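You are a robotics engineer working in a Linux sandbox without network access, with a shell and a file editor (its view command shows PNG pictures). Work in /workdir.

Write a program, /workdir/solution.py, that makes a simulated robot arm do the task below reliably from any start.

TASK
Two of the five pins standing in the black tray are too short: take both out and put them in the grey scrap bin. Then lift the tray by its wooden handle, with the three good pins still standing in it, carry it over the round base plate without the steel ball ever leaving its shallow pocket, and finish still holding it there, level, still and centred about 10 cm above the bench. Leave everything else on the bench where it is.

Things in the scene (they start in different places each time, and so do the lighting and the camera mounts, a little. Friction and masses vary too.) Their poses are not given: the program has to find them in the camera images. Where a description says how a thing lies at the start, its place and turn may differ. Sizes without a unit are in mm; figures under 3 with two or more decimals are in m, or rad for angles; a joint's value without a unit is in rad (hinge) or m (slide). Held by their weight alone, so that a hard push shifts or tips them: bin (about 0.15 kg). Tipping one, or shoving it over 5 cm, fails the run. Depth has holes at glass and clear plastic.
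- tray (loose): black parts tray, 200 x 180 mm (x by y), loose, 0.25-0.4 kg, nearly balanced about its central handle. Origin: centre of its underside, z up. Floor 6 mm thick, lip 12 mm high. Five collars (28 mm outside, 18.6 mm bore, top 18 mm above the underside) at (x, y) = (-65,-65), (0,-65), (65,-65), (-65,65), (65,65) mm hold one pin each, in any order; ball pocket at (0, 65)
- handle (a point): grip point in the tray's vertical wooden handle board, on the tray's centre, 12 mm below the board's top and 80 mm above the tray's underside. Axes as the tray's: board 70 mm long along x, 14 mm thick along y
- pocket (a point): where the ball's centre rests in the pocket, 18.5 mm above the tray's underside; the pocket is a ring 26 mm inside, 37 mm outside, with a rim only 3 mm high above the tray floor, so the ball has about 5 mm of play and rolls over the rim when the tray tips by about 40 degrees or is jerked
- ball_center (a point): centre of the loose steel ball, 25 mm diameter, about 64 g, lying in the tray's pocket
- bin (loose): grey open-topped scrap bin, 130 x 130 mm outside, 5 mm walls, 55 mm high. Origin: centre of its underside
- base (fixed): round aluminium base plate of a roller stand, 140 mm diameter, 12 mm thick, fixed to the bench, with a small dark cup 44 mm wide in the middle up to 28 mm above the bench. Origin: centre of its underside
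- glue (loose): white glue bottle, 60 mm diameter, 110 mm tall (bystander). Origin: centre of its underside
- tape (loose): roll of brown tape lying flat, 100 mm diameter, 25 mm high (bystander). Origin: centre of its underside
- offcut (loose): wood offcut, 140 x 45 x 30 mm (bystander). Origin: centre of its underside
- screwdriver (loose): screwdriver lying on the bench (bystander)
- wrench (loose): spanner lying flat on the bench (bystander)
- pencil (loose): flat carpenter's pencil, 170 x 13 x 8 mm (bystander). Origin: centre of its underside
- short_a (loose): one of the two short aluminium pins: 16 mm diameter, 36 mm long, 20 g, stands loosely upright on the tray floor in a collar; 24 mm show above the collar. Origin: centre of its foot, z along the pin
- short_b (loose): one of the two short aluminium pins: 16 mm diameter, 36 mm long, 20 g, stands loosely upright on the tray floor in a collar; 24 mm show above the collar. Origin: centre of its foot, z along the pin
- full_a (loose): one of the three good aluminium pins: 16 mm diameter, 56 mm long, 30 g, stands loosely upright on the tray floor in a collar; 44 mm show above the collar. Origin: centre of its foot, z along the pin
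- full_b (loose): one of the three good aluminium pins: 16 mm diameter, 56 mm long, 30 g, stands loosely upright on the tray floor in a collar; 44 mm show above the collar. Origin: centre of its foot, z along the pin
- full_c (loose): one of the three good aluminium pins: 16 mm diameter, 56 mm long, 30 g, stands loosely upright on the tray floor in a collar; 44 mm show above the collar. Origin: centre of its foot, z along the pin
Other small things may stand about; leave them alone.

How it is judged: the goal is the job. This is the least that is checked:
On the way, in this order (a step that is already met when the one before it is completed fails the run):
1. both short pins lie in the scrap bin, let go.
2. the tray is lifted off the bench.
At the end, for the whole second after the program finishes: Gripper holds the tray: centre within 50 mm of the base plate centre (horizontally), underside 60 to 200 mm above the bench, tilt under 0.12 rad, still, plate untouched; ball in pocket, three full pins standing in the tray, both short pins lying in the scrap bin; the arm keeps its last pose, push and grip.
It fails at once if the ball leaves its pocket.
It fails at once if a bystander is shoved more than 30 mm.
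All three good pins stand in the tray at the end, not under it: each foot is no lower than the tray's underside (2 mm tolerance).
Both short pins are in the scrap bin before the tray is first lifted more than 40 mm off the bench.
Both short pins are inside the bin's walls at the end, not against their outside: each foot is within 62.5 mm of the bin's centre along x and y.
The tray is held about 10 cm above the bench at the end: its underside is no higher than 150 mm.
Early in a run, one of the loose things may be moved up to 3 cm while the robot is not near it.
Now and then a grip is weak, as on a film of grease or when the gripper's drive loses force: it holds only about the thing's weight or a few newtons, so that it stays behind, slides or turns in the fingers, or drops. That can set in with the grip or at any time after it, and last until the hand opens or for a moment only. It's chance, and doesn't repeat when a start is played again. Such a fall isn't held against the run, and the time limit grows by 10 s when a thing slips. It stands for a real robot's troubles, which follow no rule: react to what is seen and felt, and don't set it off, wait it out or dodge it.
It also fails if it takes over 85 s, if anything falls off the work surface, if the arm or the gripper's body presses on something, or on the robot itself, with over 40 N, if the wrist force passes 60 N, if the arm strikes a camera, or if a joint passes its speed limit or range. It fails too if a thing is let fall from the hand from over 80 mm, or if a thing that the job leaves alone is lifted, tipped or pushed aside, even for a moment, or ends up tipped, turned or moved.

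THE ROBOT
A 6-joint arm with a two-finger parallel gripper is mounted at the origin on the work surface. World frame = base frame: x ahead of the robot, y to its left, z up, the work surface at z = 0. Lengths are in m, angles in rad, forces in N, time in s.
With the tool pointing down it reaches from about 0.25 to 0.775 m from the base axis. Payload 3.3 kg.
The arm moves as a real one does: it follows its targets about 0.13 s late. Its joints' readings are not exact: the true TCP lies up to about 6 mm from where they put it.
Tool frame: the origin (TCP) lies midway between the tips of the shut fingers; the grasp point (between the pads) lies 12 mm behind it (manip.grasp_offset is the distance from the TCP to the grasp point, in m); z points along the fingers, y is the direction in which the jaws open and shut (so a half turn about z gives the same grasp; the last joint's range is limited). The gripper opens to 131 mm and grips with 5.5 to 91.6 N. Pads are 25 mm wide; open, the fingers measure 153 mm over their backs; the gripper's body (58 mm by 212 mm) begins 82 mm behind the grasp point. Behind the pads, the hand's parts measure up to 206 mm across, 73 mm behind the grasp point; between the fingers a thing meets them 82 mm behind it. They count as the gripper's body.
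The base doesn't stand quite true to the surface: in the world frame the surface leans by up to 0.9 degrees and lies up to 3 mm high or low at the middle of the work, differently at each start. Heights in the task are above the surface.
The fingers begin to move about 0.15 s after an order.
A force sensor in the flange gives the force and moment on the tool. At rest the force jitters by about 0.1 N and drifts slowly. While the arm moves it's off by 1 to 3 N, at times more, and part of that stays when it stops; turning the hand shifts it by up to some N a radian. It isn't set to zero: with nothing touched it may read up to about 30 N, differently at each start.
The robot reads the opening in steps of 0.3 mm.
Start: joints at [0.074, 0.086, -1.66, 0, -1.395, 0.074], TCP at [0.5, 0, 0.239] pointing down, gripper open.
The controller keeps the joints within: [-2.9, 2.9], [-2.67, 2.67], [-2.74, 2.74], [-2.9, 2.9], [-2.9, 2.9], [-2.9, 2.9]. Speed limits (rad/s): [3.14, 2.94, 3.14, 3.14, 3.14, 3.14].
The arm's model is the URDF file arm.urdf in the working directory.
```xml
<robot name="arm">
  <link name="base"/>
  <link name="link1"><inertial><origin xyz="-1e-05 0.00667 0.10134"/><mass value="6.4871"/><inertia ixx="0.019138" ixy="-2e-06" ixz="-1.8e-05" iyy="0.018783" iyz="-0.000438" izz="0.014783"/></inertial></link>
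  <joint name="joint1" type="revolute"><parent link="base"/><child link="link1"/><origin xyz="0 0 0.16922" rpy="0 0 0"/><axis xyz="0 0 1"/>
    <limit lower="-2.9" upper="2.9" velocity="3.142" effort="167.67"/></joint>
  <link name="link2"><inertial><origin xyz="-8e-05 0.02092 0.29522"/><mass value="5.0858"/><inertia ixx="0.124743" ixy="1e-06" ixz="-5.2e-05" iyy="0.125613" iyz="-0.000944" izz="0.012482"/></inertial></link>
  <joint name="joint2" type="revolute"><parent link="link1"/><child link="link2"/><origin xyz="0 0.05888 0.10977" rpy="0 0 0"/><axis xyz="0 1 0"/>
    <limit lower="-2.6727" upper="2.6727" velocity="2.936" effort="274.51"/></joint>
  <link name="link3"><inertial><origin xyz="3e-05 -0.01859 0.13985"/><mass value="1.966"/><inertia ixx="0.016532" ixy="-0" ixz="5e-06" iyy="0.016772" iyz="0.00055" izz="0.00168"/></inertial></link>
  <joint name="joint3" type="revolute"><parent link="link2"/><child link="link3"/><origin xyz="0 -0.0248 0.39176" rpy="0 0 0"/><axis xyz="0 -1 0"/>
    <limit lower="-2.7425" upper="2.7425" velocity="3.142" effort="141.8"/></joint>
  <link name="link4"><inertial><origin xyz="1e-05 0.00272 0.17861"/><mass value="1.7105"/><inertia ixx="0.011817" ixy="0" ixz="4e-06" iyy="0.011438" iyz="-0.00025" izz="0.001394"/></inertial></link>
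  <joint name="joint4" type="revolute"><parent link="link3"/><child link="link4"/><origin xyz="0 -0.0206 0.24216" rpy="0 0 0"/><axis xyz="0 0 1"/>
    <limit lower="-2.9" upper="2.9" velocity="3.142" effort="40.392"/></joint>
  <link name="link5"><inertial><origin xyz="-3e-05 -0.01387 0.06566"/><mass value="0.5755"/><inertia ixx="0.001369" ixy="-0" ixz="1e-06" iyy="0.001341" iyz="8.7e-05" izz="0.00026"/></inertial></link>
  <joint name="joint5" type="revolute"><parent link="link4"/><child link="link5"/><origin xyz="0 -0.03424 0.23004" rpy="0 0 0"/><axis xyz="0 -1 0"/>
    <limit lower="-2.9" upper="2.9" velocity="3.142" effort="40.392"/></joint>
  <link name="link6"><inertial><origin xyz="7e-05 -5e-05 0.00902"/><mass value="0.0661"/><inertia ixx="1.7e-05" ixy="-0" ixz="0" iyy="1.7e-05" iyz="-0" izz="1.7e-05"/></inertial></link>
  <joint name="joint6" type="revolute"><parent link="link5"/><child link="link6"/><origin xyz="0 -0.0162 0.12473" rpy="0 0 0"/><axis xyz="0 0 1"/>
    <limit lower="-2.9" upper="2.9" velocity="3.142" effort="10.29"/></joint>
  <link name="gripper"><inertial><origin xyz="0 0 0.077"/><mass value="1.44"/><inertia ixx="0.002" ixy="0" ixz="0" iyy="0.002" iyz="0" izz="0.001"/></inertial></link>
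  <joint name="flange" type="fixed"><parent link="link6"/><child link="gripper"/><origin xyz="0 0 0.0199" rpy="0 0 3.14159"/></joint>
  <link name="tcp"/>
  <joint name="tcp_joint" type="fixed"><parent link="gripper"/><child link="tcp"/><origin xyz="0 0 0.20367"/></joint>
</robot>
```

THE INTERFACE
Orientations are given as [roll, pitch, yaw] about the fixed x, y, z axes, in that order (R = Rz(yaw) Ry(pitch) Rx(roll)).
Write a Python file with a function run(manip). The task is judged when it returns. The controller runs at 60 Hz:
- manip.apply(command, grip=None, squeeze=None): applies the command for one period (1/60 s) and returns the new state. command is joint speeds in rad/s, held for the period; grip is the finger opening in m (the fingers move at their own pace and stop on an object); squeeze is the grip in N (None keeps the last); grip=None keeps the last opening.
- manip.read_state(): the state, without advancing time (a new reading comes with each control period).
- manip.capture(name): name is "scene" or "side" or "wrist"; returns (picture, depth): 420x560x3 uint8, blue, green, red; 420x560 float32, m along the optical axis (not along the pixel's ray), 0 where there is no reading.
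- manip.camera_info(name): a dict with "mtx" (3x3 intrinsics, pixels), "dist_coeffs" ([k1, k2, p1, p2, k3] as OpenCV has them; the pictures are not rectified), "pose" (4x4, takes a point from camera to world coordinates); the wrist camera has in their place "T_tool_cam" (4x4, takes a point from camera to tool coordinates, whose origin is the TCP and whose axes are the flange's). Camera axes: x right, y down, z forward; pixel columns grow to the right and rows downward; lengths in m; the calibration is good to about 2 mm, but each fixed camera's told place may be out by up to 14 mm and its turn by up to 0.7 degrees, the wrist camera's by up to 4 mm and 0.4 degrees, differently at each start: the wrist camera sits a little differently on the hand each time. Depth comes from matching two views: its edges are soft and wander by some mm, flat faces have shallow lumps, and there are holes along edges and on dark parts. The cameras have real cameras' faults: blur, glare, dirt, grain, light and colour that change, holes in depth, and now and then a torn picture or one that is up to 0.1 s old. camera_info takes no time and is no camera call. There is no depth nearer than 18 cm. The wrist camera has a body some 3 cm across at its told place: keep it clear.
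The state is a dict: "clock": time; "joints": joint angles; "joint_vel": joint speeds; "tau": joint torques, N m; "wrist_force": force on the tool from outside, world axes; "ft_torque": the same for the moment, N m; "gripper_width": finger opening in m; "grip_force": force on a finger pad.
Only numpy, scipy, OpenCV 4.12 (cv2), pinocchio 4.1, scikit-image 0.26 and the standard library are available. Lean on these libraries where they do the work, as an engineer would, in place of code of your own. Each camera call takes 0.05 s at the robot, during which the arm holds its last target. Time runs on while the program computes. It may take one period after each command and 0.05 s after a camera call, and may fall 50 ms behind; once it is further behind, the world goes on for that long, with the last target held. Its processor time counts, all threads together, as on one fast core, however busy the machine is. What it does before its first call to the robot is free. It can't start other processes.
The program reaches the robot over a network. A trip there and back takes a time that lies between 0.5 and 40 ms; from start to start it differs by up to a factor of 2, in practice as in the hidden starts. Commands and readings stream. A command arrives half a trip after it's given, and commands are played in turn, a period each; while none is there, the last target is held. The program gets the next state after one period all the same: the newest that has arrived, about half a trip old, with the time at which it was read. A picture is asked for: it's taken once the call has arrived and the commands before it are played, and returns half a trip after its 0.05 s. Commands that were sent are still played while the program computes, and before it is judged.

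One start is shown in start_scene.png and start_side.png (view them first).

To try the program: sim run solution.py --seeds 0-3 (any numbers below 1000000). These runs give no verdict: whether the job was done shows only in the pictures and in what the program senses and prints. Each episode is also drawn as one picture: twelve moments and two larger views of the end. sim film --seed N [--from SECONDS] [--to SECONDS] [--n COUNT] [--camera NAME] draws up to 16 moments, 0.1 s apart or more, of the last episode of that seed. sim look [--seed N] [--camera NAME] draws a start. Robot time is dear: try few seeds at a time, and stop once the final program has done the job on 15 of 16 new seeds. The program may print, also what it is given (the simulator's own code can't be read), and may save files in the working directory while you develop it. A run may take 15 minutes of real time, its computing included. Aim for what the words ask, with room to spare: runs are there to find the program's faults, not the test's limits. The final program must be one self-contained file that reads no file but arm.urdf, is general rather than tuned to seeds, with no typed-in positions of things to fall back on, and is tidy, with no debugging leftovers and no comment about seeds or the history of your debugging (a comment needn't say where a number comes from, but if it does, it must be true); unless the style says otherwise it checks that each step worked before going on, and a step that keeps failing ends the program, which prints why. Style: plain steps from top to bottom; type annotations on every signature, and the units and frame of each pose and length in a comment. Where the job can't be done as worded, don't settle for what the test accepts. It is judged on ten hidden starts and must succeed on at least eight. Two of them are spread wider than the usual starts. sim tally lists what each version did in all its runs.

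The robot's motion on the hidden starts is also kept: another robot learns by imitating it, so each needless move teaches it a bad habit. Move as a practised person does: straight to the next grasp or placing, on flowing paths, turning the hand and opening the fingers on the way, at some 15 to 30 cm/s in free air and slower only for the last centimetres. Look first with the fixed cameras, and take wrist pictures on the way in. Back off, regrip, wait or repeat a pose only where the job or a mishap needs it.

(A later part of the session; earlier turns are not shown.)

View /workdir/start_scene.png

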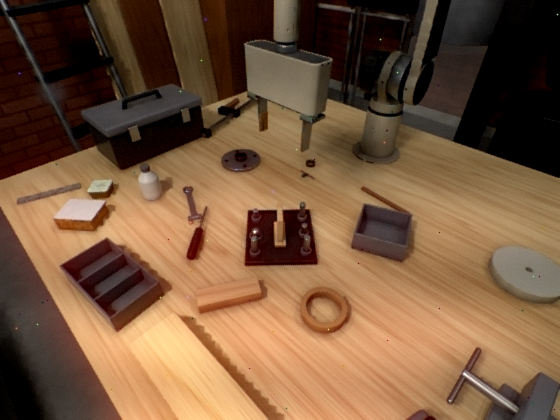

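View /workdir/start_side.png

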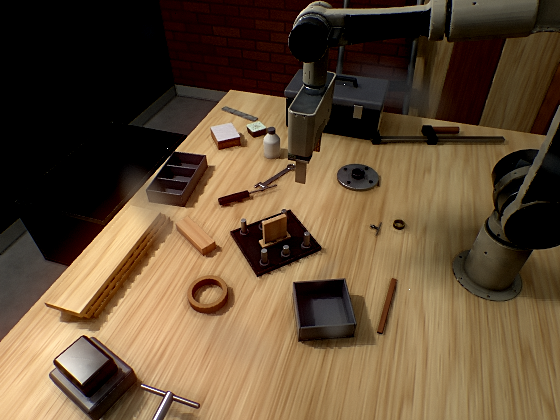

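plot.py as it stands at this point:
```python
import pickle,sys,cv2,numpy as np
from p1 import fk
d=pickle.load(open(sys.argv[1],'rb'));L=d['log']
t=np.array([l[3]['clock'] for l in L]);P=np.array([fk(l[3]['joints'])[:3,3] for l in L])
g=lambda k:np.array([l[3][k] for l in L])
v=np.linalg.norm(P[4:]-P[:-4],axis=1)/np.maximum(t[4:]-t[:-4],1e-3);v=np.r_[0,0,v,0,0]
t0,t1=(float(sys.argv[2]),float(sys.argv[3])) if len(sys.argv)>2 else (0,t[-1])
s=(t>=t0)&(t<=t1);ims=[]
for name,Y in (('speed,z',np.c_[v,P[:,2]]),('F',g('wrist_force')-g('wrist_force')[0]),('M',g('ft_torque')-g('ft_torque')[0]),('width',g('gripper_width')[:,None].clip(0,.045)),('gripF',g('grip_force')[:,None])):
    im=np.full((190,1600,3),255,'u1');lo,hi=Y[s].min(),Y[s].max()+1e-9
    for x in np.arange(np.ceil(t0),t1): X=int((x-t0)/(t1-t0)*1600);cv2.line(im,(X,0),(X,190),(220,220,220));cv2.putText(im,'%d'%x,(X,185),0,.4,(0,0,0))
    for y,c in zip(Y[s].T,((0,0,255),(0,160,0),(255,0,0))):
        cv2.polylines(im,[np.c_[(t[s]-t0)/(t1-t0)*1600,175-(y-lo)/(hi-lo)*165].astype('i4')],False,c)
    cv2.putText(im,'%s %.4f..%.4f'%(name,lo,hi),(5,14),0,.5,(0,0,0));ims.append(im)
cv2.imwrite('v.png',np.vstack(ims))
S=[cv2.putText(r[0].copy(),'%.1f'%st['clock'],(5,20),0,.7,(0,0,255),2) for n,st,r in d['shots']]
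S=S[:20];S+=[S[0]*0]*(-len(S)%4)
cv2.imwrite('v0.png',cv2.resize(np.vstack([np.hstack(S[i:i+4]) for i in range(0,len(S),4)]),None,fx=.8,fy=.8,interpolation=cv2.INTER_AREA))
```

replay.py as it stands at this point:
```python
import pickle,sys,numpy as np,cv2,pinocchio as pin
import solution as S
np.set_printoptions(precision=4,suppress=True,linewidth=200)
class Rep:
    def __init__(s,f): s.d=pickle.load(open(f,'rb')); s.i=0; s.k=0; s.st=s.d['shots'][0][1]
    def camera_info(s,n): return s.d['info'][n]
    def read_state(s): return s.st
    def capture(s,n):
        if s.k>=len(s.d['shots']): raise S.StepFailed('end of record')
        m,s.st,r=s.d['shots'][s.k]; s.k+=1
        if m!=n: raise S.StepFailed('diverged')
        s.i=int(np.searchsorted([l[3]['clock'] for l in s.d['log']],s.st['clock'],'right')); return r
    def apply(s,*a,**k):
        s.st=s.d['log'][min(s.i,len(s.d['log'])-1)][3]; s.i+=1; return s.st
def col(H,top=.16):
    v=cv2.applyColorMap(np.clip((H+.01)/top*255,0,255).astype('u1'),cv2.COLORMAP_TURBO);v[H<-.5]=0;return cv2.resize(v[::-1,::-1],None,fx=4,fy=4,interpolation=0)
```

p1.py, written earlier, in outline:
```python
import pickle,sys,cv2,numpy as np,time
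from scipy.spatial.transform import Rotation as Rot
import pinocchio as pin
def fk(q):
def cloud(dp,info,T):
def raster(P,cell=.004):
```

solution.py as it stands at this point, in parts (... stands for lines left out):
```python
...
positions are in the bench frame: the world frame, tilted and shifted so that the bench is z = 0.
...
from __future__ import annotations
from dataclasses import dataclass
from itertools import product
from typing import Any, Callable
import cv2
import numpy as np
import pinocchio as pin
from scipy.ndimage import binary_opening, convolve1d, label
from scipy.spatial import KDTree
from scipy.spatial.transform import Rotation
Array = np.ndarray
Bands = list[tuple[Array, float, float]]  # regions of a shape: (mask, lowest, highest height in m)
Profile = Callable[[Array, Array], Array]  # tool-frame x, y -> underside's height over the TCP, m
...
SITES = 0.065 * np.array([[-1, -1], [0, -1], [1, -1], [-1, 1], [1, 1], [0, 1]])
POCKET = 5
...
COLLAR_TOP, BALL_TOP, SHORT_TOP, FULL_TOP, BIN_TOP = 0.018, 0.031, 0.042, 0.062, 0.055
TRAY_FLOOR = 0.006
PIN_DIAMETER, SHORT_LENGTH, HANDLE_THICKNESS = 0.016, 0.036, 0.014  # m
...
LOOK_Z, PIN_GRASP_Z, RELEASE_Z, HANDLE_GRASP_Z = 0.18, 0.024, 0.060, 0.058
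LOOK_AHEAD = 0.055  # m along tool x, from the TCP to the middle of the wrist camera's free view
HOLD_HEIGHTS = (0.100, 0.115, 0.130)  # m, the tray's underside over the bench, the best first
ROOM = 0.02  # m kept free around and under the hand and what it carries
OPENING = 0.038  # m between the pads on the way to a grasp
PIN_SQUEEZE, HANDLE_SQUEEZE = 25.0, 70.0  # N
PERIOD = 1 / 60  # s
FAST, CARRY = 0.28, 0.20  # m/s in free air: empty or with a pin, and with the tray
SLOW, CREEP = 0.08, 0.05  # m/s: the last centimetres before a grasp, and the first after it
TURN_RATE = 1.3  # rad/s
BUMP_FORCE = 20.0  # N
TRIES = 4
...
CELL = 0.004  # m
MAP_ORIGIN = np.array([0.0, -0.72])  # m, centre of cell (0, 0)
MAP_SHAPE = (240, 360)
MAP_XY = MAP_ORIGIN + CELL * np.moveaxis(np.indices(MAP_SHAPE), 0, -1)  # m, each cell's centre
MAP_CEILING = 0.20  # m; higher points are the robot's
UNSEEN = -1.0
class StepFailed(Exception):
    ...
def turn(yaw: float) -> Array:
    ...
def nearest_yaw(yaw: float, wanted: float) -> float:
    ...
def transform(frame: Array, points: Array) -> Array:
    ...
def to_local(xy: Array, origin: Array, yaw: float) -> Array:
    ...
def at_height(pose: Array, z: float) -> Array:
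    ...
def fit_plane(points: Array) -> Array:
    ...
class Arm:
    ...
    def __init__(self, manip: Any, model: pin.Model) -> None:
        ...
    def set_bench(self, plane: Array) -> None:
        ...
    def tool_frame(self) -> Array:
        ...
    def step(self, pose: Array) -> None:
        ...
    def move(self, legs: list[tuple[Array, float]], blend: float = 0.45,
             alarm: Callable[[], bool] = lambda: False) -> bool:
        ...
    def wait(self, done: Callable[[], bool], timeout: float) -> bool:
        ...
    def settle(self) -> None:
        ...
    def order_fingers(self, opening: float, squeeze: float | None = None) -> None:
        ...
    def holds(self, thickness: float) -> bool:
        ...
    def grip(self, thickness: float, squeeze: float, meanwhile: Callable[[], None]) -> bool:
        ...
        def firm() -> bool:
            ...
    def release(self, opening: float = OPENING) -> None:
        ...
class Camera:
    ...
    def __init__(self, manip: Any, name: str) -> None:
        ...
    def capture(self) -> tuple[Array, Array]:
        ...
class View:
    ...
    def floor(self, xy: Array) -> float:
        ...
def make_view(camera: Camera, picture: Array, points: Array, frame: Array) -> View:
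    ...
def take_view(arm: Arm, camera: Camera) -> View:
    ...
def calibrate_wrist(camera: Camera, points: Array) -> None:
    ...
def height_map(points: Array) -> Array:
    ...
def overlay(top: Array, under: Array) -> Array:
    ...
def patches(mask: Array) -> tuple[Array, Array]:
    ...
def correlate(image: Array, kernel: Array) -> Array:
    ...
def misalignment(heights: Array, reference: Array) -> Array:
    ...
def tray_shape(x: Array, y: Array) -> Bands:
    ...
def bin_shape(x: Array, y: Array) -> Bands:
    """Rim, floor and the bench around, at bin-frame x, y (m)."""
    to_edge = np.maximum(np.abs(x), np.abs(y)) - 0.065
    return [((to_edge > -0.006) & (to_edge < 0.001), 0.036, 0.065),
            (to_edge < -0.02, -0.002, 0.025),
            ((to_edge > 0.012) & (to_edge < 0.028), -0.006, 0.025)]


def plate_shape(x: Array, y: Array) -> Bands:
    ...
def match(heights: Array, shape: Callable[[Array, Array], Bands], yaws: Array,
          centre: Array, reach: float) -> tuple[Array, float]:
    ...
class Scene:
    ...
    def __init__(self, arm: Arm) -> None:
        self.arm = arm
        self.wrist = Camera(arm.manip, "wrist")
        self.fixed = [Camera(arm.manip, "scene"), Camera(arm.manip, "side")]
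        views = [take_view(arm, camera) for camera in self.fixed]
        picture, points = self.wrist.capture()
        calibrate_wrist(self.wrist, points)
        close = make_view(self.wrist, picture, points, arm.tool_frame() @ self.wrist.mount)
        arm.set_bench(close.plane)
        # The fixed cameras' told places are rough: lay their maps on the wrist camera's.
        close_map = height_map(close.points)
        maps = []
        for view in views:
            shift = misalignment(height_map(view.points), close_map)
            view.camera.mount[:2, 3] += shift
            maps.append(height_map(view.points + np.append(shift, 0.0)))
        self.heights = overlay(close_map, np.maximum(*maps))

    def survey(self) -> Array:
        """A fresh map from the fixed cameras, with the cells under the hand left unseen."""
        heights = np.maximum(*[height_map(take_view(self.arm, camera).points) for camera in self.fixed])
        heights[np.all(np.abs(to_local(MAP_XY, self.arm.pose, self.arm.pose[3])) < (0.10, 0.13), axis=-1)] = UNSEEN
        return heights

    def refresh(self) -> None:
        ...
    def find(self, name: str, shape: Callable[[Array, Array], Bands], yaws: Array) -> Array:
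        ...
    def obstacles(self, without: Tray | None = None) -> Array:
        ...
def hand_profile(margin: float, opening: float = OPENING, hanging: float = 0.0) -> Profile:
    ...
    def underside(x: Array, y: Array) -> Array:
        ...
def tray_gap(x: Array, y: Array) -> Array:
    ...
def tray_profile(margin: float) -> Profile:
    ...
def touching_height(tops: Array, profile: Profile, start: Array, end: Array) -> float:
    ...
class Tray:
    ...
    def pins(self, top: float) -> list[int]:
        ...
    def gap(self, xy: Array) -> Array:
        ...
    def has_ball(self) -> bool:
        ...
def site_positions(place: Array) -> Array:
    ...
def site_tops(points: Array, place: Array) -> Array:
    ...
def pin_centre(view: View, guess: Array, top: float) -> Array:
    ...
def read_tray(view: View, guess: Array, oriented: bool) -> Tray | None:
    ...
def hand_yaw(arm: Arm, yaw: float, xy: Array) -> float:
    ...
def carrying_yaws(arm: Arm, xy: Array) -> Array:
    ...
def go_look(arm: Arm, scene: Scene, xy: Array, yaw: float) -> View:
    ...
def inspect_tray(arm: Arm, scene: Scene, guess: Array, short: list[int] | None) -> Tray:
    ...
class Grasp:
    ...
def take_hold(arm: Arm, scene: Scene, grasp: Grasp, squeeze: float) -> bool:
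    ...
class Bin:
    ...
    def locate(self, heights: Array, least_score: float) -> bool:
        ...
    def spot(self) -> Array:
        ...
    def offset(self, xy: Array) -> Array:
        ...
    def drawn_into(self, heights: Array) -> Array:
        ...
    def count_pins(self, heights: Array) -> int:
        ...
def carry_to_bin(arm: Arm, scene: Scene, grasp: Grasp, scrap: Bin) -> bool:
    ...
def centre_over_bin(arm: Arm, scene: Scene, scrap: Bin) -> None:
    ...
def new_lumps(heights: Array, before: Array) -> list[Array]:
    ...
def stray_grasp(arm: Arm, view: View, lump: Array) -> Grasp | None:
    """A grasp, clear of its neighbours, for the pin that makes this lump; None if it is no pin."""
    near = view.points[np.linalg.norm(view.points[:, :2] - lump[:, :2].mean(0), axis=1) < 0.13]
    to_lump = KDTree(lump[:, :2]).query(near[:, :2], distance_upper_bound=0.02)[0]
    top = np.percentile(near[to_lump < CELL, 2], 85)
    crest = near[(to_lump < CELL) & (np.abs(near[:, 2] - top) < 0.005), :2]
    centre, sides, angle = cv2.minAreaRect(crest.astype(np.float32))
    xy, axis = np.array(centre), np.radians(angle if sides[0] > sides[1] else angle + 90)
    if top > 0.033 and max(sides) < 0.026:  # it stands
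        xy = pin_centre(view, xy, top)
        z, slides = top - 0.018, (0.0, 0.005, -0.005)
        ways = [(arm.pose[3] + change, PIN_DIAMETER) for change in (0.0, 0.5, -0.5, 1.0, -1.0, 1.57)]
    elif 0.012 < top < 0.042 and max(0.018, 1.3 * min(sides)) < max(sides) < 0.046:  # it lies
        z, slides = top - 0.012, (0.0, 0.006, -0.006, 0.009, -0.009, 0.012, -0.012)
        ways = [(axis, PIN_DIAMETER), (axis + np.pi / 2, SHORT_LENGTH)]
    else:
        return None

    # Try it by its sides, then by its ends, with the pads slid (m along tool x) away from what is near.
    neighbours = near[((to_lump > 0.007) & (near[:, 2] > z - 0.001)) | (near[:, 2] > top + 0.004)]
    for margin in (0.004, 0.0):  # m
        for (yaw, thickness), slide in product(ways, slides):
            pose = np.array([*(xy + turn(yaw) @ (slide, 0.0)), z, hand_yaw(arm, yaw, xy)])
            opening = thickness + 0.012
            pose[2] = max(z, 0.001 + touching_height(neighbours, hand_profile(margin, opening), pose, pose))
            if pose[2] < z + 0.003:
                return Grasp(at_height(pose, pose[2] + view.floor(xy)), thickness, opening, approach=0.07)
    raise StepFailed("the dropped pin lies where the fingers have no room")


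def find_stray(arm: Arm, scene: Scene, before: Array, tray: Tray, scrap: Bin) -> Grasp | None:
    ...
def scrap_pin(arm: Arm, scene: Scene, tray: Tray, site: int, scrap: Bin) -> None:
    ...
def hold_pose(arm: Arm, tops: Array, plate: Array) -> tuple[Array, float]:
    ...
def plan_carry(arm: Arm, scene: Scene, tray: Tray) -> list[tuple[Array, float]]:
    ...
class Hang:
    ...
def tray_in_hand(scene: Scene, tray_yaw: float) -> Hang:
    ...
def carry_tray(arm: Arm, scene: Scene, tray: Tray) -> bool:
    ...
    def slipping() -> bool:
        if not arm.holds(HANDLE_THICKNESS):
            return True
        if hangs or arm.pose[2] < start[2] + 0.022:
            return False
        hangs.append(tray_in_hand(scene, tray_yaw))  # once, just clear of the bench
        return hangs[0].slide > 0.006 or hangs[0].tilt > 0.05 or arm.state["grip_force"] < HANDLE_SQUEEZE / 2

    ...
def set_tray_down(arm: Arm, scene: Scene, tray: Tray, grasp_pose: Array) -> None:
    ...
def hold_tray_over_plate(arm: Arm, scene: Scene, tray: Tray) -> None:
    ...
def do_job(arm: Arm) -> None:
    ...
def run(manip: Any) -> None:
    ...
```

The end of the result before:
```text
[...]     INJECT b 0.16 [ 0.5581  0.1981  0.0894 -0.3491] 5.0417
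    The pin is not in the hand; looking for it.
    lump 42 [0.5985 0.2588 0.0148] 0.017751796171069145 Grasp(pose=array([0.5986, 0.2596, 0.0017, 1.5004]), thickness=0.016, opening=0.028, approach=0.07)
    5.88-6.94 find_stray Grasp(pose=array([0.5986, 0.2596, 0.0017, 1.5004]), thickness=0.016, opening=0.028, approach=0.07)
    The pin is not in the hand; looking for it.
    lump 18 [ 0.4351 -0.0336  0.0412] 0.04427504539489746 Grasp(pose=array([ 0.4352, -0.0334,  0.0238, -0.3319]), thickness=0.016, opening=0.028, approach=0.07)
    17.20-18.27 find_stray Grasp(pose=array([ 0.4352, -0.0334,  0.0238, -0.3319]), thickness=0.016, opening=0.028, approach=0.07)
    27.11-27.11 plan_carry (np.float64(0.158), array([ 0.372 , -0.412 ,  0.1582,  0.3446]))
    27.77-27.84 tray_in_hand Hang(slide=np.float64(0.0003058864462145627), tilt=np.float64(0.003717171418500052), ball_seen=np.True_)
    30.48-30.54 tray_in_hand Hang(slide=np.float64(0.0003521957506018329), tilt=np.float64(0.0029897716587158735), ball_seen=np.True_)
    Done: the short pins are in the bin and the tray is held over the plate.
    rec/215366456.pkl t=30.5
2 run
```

```bash
cd /workdir; python3 plot.py rec/215366456.pkl 15 21; cp v.png v1.png; cat > r2.py <<'E'
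from replay import *
from p1 import fk
o=S.stray_grasp
def sg(arm,view,lump):
    c=lump[:,:2].mean(0);P=view.points[np.linalg.norm(view.points[:,:2]-c,axis=1)<.06];im=np.zeros((840,840,3),'u1')
    P=P[np.argsort(P[:,2])];C=cv2.applyColorMap(np.clip(P[:,2:]/.06*255,0,255).astype('u1'),cv2.COLORMAP_TURBO)[:,0]
    for p,k in zip(P,C): cv2.circle(im,(int(420-(p[1]-c[1])*7000),int(420-(p[0]-c[0])*7000)),3,k.tolist(),-1)
    for p in lump: cv2.circle(im,(int(420-(p[1]-c[1])*7000),int(420-(p[0]-c[0])*7000)),3,(255,255,255),-1)
    cv2.imwrite('v.png',np.hstack([im,cv2.resize(view.picture,None,fx=2,fy=2)]))
    r=o(arm,view,lump);print(r);return r
S.stray_grasp=sg
S.run(Rep(sys.argv[1]))
E
python3 r2.py rec/215334054.pkl
```

View /workdir/v.png

View /workdir/v1.png

```text
The pin is not in the hand; looking for it.
Stopped: the dropped pin lies where the fingers have no room.
```

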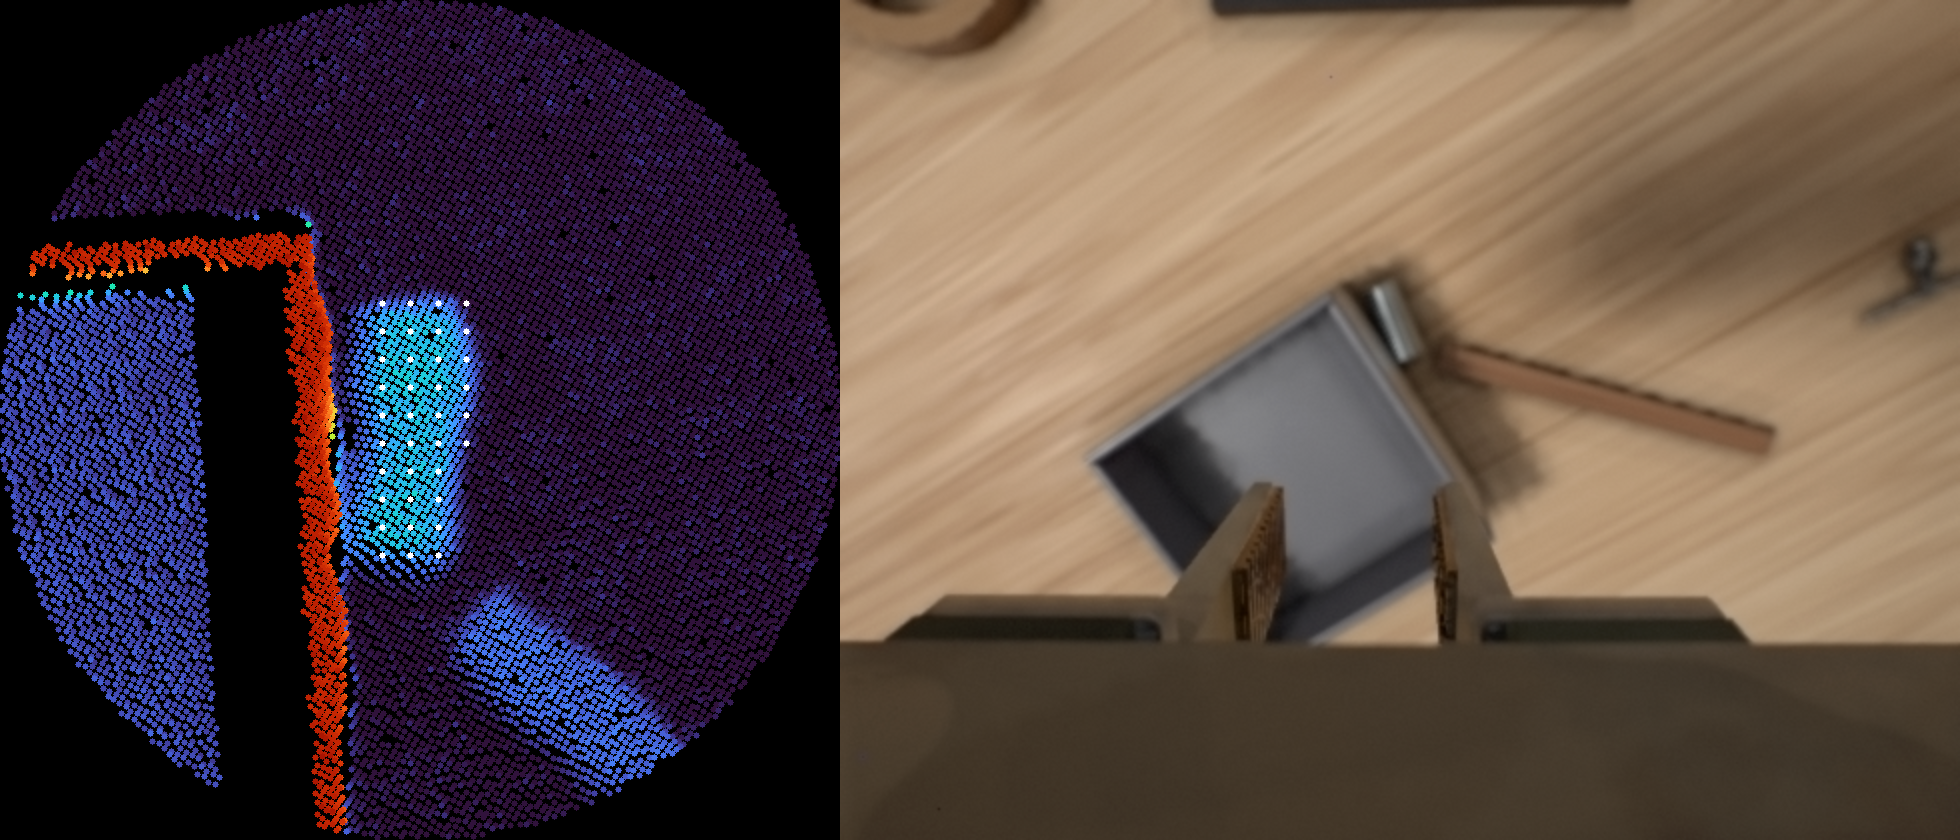

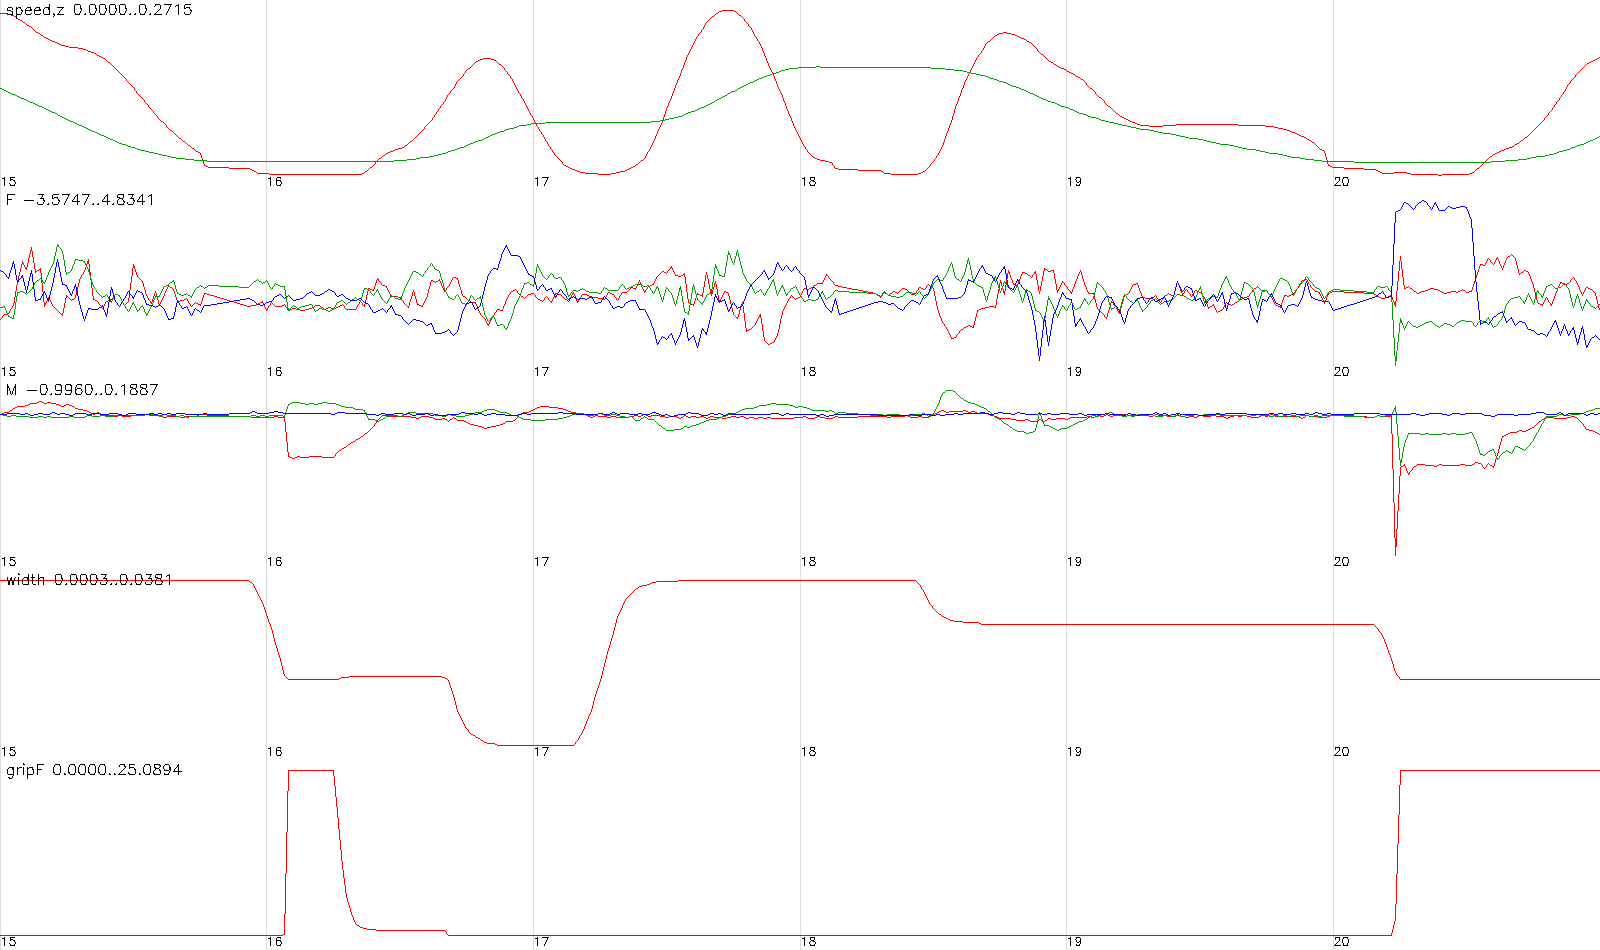

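```bash
cd /workdir; cat > ed.py <<'E'
s=open('solution.py').read()
def rep(a,b):
    global s
    assert s.count(a)==1,(s.count(a),a); s=s.replace(a,b)
rep("(0.0, 0.006, -0.006, 0.009, -0.009, 0.012, -0.012)","0.003 * np.array(sorted(range(-4, 5), key=abs))")
rep("for margin in (0.004, 0.0):","for margin in (0.004, 0.002, 0.0):")
rep("if pose[2] < z + 0.003:","if pose[2] < top - (0.009 if thickness == PIN_DIAMETER else 0.006):")
rep('''        if hangs or arm.pose[2] < start[2] + 0.022:
            return False
        hangs.append(tray_in_hand(scene, tray_yaw))  # once, just clear of the bench
        return hangs[0].slide > 0.006 or hangs[0].tilt > 0.05 or arm.state["grip_force"] < HANDLE_SQUEEZE / 2
''','''        if arm.state["grip_force"] < HANDLE_SQUEEZE / 2 and np.linalg.norm(arm.pose[:2] - start[:2]) < 0.01:
            return True
        if hangs or arm.pose[2] < start[2] + 0.022:
            return False
        hangs.append(tray_in_hand(scene, tray_yaw))  # once, just clear of the bench
        return hangs[0].slide > 0.006 or hangs[0].tilt > 0.05
''')
open('solution.py','w').write(s)
E
python3 ed.py; python3 r2.py rec/215334054.pkl; cat > r3.py <<'E'
from replay import *
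import glob
m=pin.buildModelFromUrdf('arm.urdf');seen=set()
def two(H,shape,yaws):
    p,s=S.match(H,shape,yaws,np.array([.3,0]),.56);G=H.copy();G[np.linalg.norm(S.MAP_XY-p[:2],axis=-1)<.11]=0
    q,t=S.match(G,shape,yaws,np.array([.3,0]),.56);return '%s %.2f | %s %.2f'%(p[:2],s,q[:2],t)
for f in sorted(glob.glob('rec/*.pkl')):
    r=Rep(f);k=r.d['info']['scene']['pose'].sum()
    if k in seen: continue
    seen.add(k);sc=S.Scene(S.Arm(r,m))
    print(f[4:],'bin',two(sc.heights,S.bin_shape,np.radians(np.arange(0,90,10))),'  plate',two(sc.heights,S.plate_shape,[0]))
E
python3 r3.py
```

```text
The pin is not in the hand; looking for it.
Stopped: the dropped pin lies where the fingers have no room.
214547042.pkl bin [ 0.56  -0.284] 0.77 | [0.62  0.496] 0.49   plate [0.392 0.448] 0.89 | [ 0.824 -0.492] 0.40
214548865.pkl bin [0.42 0.38] 0.96 | [0.616 0.5  ] 0.48   plate [ 0.548 -0.36 ] 0.65 | [0.8   0.072] 0.35
214740411.pkl bin [ 0.44 -0.26] 0.86 | [0.616 0.496] 0.48   plate [0.388 0.268] 0.90 | [ 0.82  -0.504] 0.43
214742984.pkl bin [0.448 0.384] 0.98 | [0.612 0.504] 0.48   plate [ 0.504 -0.356] 0.91 | [ 0.808 -0.488] 0.41
214744196.pkl bin [0.536 0.456] 0.98 | [0.616 0.496] 0.45   plate [ 0.56  -0.388] 0.65 | [ 0.828 -0.496] 0.36
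214744718.pkl bin [ 0.344 -0.408] 0.70 | [0.604 0.5  ] 0.48   plate [0.352 0.304] 0.93 | [ 0.82  -0.484] 0.39
214770097.pkl bin [ 0.56  -0.264] 0.75 | [0.616 0.496] 0.48   plate [0.504 0.248] 0.86 | [ 0.816 -0.48 ] 0.46
214770829.pkl bin [0.508 0.448] 0.97 | [0.616 0.496] 0.49   plate [ 0.396 -0.28 ] 0.89 | [0.784 0.044] 0.35
214830264.pkl bin [ 0.38  -0.292] 0.78 | [0.62  0.496] 0.48   plate [0.568 0.416] 0.89 | [ 0.804 -0.488] 0.35
214830870.pkl bin [0.46  0.328] 0.94 | [0.612 0.5  ] 0.49   plate [ 0.456 -0.372] 0.71 | [ 0.824 -0.496] 0.34
214865465.pkl bin [ 0.412 -0.424] 0.65 | [0.608 0.5  ] 0.47   plate [0.332 0.28 ] 0.86 | [0.768 0.056] 0.37
214870069.pkl bin [ 0.424 -0.328] 0.76 | [0.616 0.496] 0.49   plate [0.344 0.28 ] 0.81 | [ 0.808 -0.476] 0.33
215015660.pkl bin [0.368 0.248] 0.92 | [0.616 0.5  ] 0.50   plate [ 0.54  -0.256] 0.93 | [0.808 0.08 ] 0.27
215035515.pkl bin [ 0.396 -0.436] 0.53 | [0.612 0.496] 0.48   plate [0.428 0.372] 0.91 | [ 0.816 -0.492] 0.36
215070100.pkl bin [0.536 0.36 ] 0.92 | [0.612 0.5  ] 0.49   plate [ 0.372 -0.412] 0.81 | [ 0.808 -0.476] 0.39
215089347.pkl bin [0.464 0.416] 0.95 | [0.616 0.5  ] 0.49   plate [ 0.428 -0.324] 0.71 | [0.784 0.068] 0.35
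215268719.pkl bin [ 0.552 -0.384] 0.53 | [0.616 0.5  ] 0.48   plate [0.58  0.408] 0.90 | [ 0.784 -0.088] 0.28
215271132.pkl bin [ 0.472 -0.384] 0.68 | [0.612 0.496] 0.49   plate [0.468 0.24 ] 0.93 | [ 0.804 -0.484] 0.30
```

```bash
cd /workdir; cat > r4.py <<'E'
from replay import *
m=pin.buildModelFromUrdf('arm.urdf');rows=[]
for f,c in (('215035515',(.396,-.436)),('215268719',(.552,-.384)),('214865465',(.412,-.424)),('215271132',(.472,-.384))):
    r=Rep(f'rec/{f}.pkl');a=S.Arm(r,m);sc=S.Scene(a);r.k=0
    Hs=[S.height_map(S.take_view(a,k).points) for k in sc.fixed]+[sc.heights]
    i,j=((np.array(c)-S.MAP_ORIGIN)/S.CELL).astype(int)
    rows.append(np.hstack([cv2.resize(col(H[i-35:i+35,j-35:j+35],.08),None,fx=1.3,fy=1.3) for H in Hs]))
cv2.imwrite('v.png',np.vstack(rows))
E
python3 r4.py
```

View /workdir/v.png

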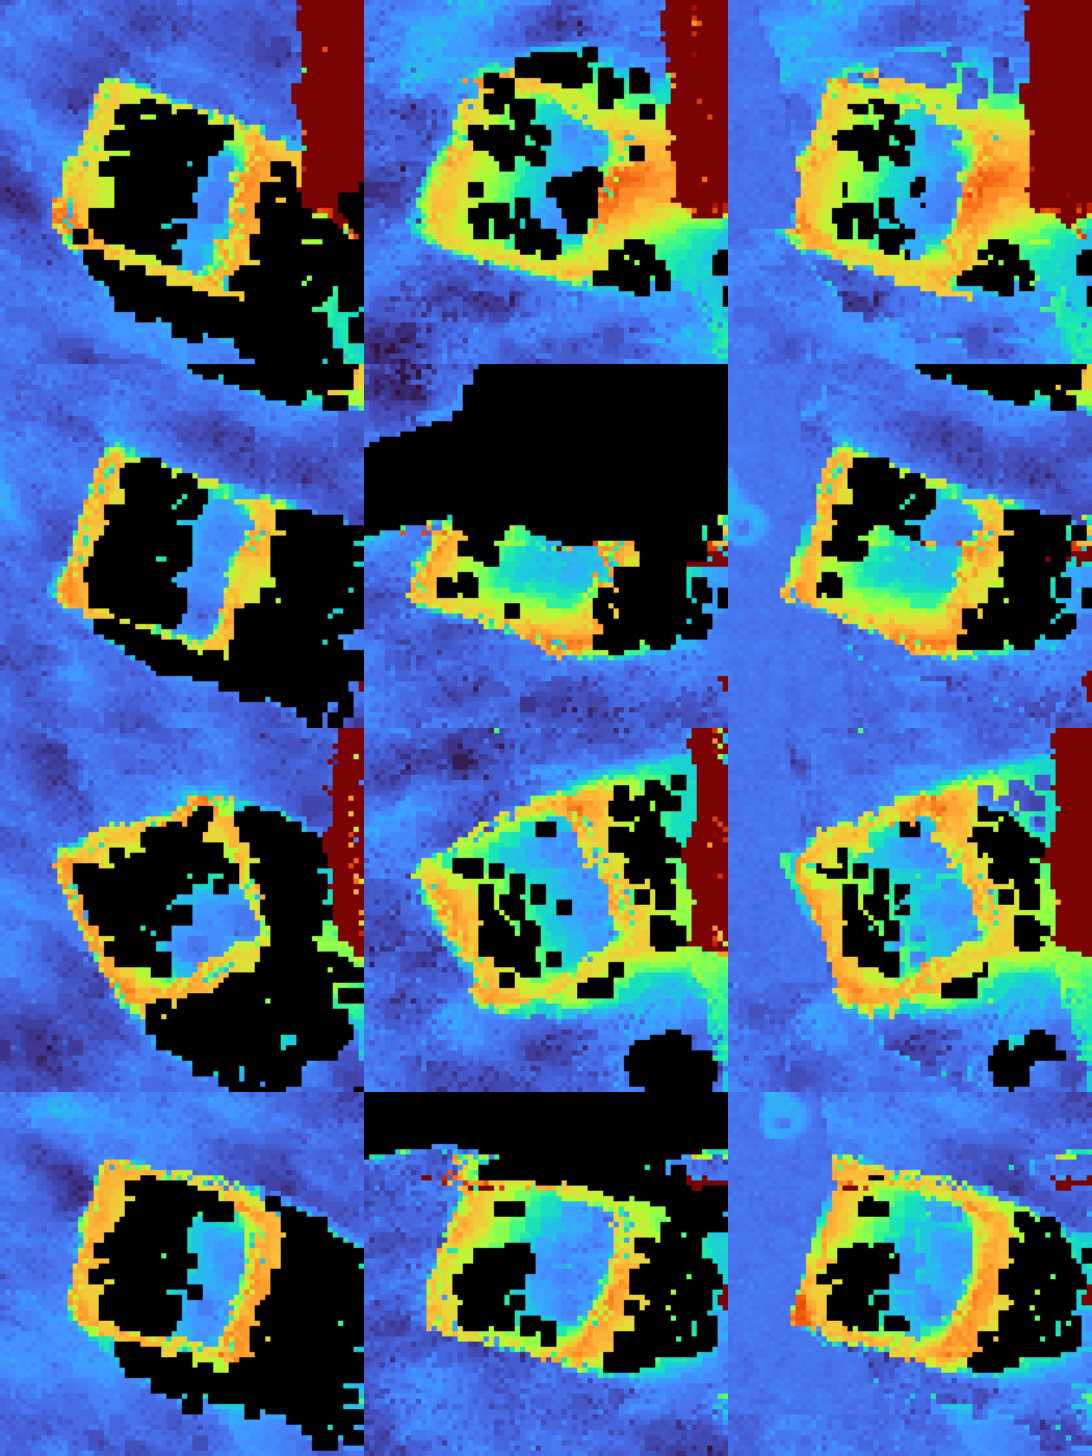

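```bash
cd /workdir; cat > ed.py <<'E'
s=open('solution.py').read()
def rep(a,b):
    global s
    assert s.count(a)==1,(s.count(a),a); s=s.replace(a,b)
rep('''    """Rim, floor and the bench around, at bin-frame x, y (m)."""
    to_edge = np.maximum(np.abs(x), np.abs(y)) - 0.065
    return [((to_edge > -0.006) & (to_edge < 0.001), 0.036, 0.065),
            (to_edge < -0.02, -0.002, 0.025),
            ((to_edge > 0.012) & (to_edge < 0.028), -0.006, 0.025)]
''','''    """The two pairs of walls, the floor and the bench around, at bin-frame x, y (m)."""
    to_edge = np.maximum(np.abs(x), np.abs(y)) - 0.065
    rim = (to_edge > -0.006) & (to_edge < 0.001)
    return [(rim & (np.abs(x) > np.abs(y)), 0.036, 0.065),
            (rim & (np.abs(x) <= np.abs(y)), 0.036, 0.065),
            (to_edge < -0.02, -0.002, 0.03),
            ((to_edge > 0.012) & (to_edge < 0.028), -0.006, 0.03)]
''')
rep('''        self.heights = overlay(close_map, np.maximum(*maps))
''','''        self.heights = overlay(close_map, self.fuse(*maps))

    def fuse(self, first: Array, second: Array) -> Array:
        """One map from the two fixed cameras' maps; the nearer camera, which smears less, counts first."""
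        ranges = [np.linalg.norm(MAP_XY - camera.mount[:2, 3], axis=-1) for camera in self.fixed]
        return np.where(ranges[0] < ranges[1], overlay(first, second), overlay(second, first))
''')
rep("heights = np.maximum(*[height_map(take","heights = self.fuse(*[height_map(take")
open('solution.py','w').write(s)
E
python3 ed.py; python3 r3.py; cat >> r2.py <<'E'
E
sed -i 's/^S.stray_grasp=sg/th=S.touching_height\ndef T(t,p,a,b):\n    r=th(t,p,a,b)\n    if a is b: print(a,round(r,4))\n    return r\nS.touching_height=T\nS.stray_grasp=sg/' r2.py; python3 r2.py rec/215334054.pkl | tail -20
```

```text
214547042.pkl bin [ 0.56  -0.284] 0.72 | [0.624 0.496] 0.20   plate [0.392 0.452] 0.81 | [ 0.828 -0.492] 0.36
214548865.pkl bin [0.42 0.38] 0.80 | [0.616 0.5  ] 0.21   plate [ 0.552 -0.356] 0.65 | [0.764 0.08 ] 0.39
214740411.pkl bin [ 0.44 -0.26] 0.86 | [0.62  0.492] 0.22   plate [0.388 0.268] 0.93 | [ 0.816 -0.5  ] 0.39
214742984.pkl bin [0.448 0.384] 0.94 | [0.616 0.5  ] 0.19   plate [ 0.504 -0.352] 0.77 | [ 0.808 -0.488] 0.40
214744196.pkl bin [0.536 0.46 ] 0.91 | [0.66  0.496] 0.16   plate [ 0.56  -0.388] 0.66 | [0.78  0.036] 0.37
214744718.pkl bin [ 0.34  -0.416] 0.64 | [0.616 0.496] 0.22   plate [0.356 0.308] 0.94 | [ 0.82  -0.484] 0.39
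214770097.pkl bin [ 0.56  -0.264] 0.68 | [0.604 0.492] 0.20   plate [0.504 0.244] 0.86 | [ 0.816 -0.48 ] 0.43
214770829.pkl bin [0.512 0.448] 0.96 | [0.608 0.496] 0.21   plate [ 0.4  -0.28] 0.92 | [0.752 0.068] 0.35
214830264.pkl bin [ 0.38  -0.288] 0.74 | [0.62  0.496] 0.23   plate [0.568 0.416] 0.83 | [0.792 0.032] 0.36
214830870.pkl bin [0.46  0.332] 0.77 | [0.62  0.496] 0.22   plate [ 0.456 -0.372] 0.77 | [0.772 0.08 ] 0.34
214865465.pkl bin [ 0.412 -0.424] 0.61 | [0.616 0.5  ] 0.21   plate [0.332 0.28 ] 0.79 | [0.744 0.076] 0.37
214870069.pkl bin [ 0.424 -0.324] 0.69 | [0.62  0.496] 0.24   plate [0.34  0.284] 0.69 | [0.764 0.068] 0.38
215015660.pkl bin [0.372 0.248] 0.59 | [0.616 0.496] 0.23   plate [ 0.54  -0.256] 0.93 | [0.792 0.092] 0.31
215035515.pkl bin [ 0.388 -0.436] 0.56 | [0.612 0.5  ] 0.22   plate [0.424 0.368] 0.92 | [ 0.816 -0.492] 0.40
215070100.pkl bin [0.532 0.356] 0.69 | [0.616 0.5  ] 0.20   plate [ 0.372 -0.408] 0.76 | [0.752 0.068] 0.40
215089347.pkl bin [0.464 0.416] 0.88 | [0.62 0.5 ] 0.23   plate [ 0.424 -0.32 ] 0.75 | [0.788 0.068] 0.36
215268719.pkl bin [ 0.544 -0.384] 0.46 | [0.616 0.5  ] 0.26   plate [0.58  0.408] 0.92 | [0.772 0.072] 0.37
215271132.pkl bin [ 0.472 -0.384] 0.67 | [0.62  0.496] 0.23   plate [0.468 0.24 ] 0.93 | [ 0.808 -0.488] 0.33
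[0.4036 0.1335 0.0037 1.4161] 0.0436
[ 0.4055  0.1454  0.0037 -0.1547] 0.0582
[ 0.4085  0.1449  0.0037 -0.1547] 0.0582
[ 0.4025  0.1458  0.0037 -0.1547] 0.0582
[ 0.4114  0.1444  0.0037 -0.1547] 0.0582
[ 0.3996  0.1463  0.0037 -0.1547] 0.0572
[ 0.4144  0.144   0.0037 -0.1547] 0.0582
[ 0.3966  0.1468  0.0037 -0.1547] 0.0572
[ 0.4174  0.1435  0.0037 -0.1547] 0.0582
[ 0.3936  0.1472  0.0037 -0.1547] 0.0572
[0.4055 0.1454 0.0037 1.4161] 0.0572
[0.406  0.1483 0.0037 1.4161] 0.0582
[0.405  0.1424 0.0037 1.4161] 0.0558
[0.4064 0.1513 0.0037 1.4161] 0.0582
[0.4046 0.1394 0.0037 1.4161] 0.0554
[0.4069 0.1543 0.0037 1.4161] 0.0582
[0.4041 0.1365 0.0037 1.4161] 0.0519
[0.4073 0.1572 0.0037 1.4161] 0.0582
[0.4036 0.1335 0.0037 1.4161] 0.0094
Stopped: the dropped pin lies where the fingers have no room.
```

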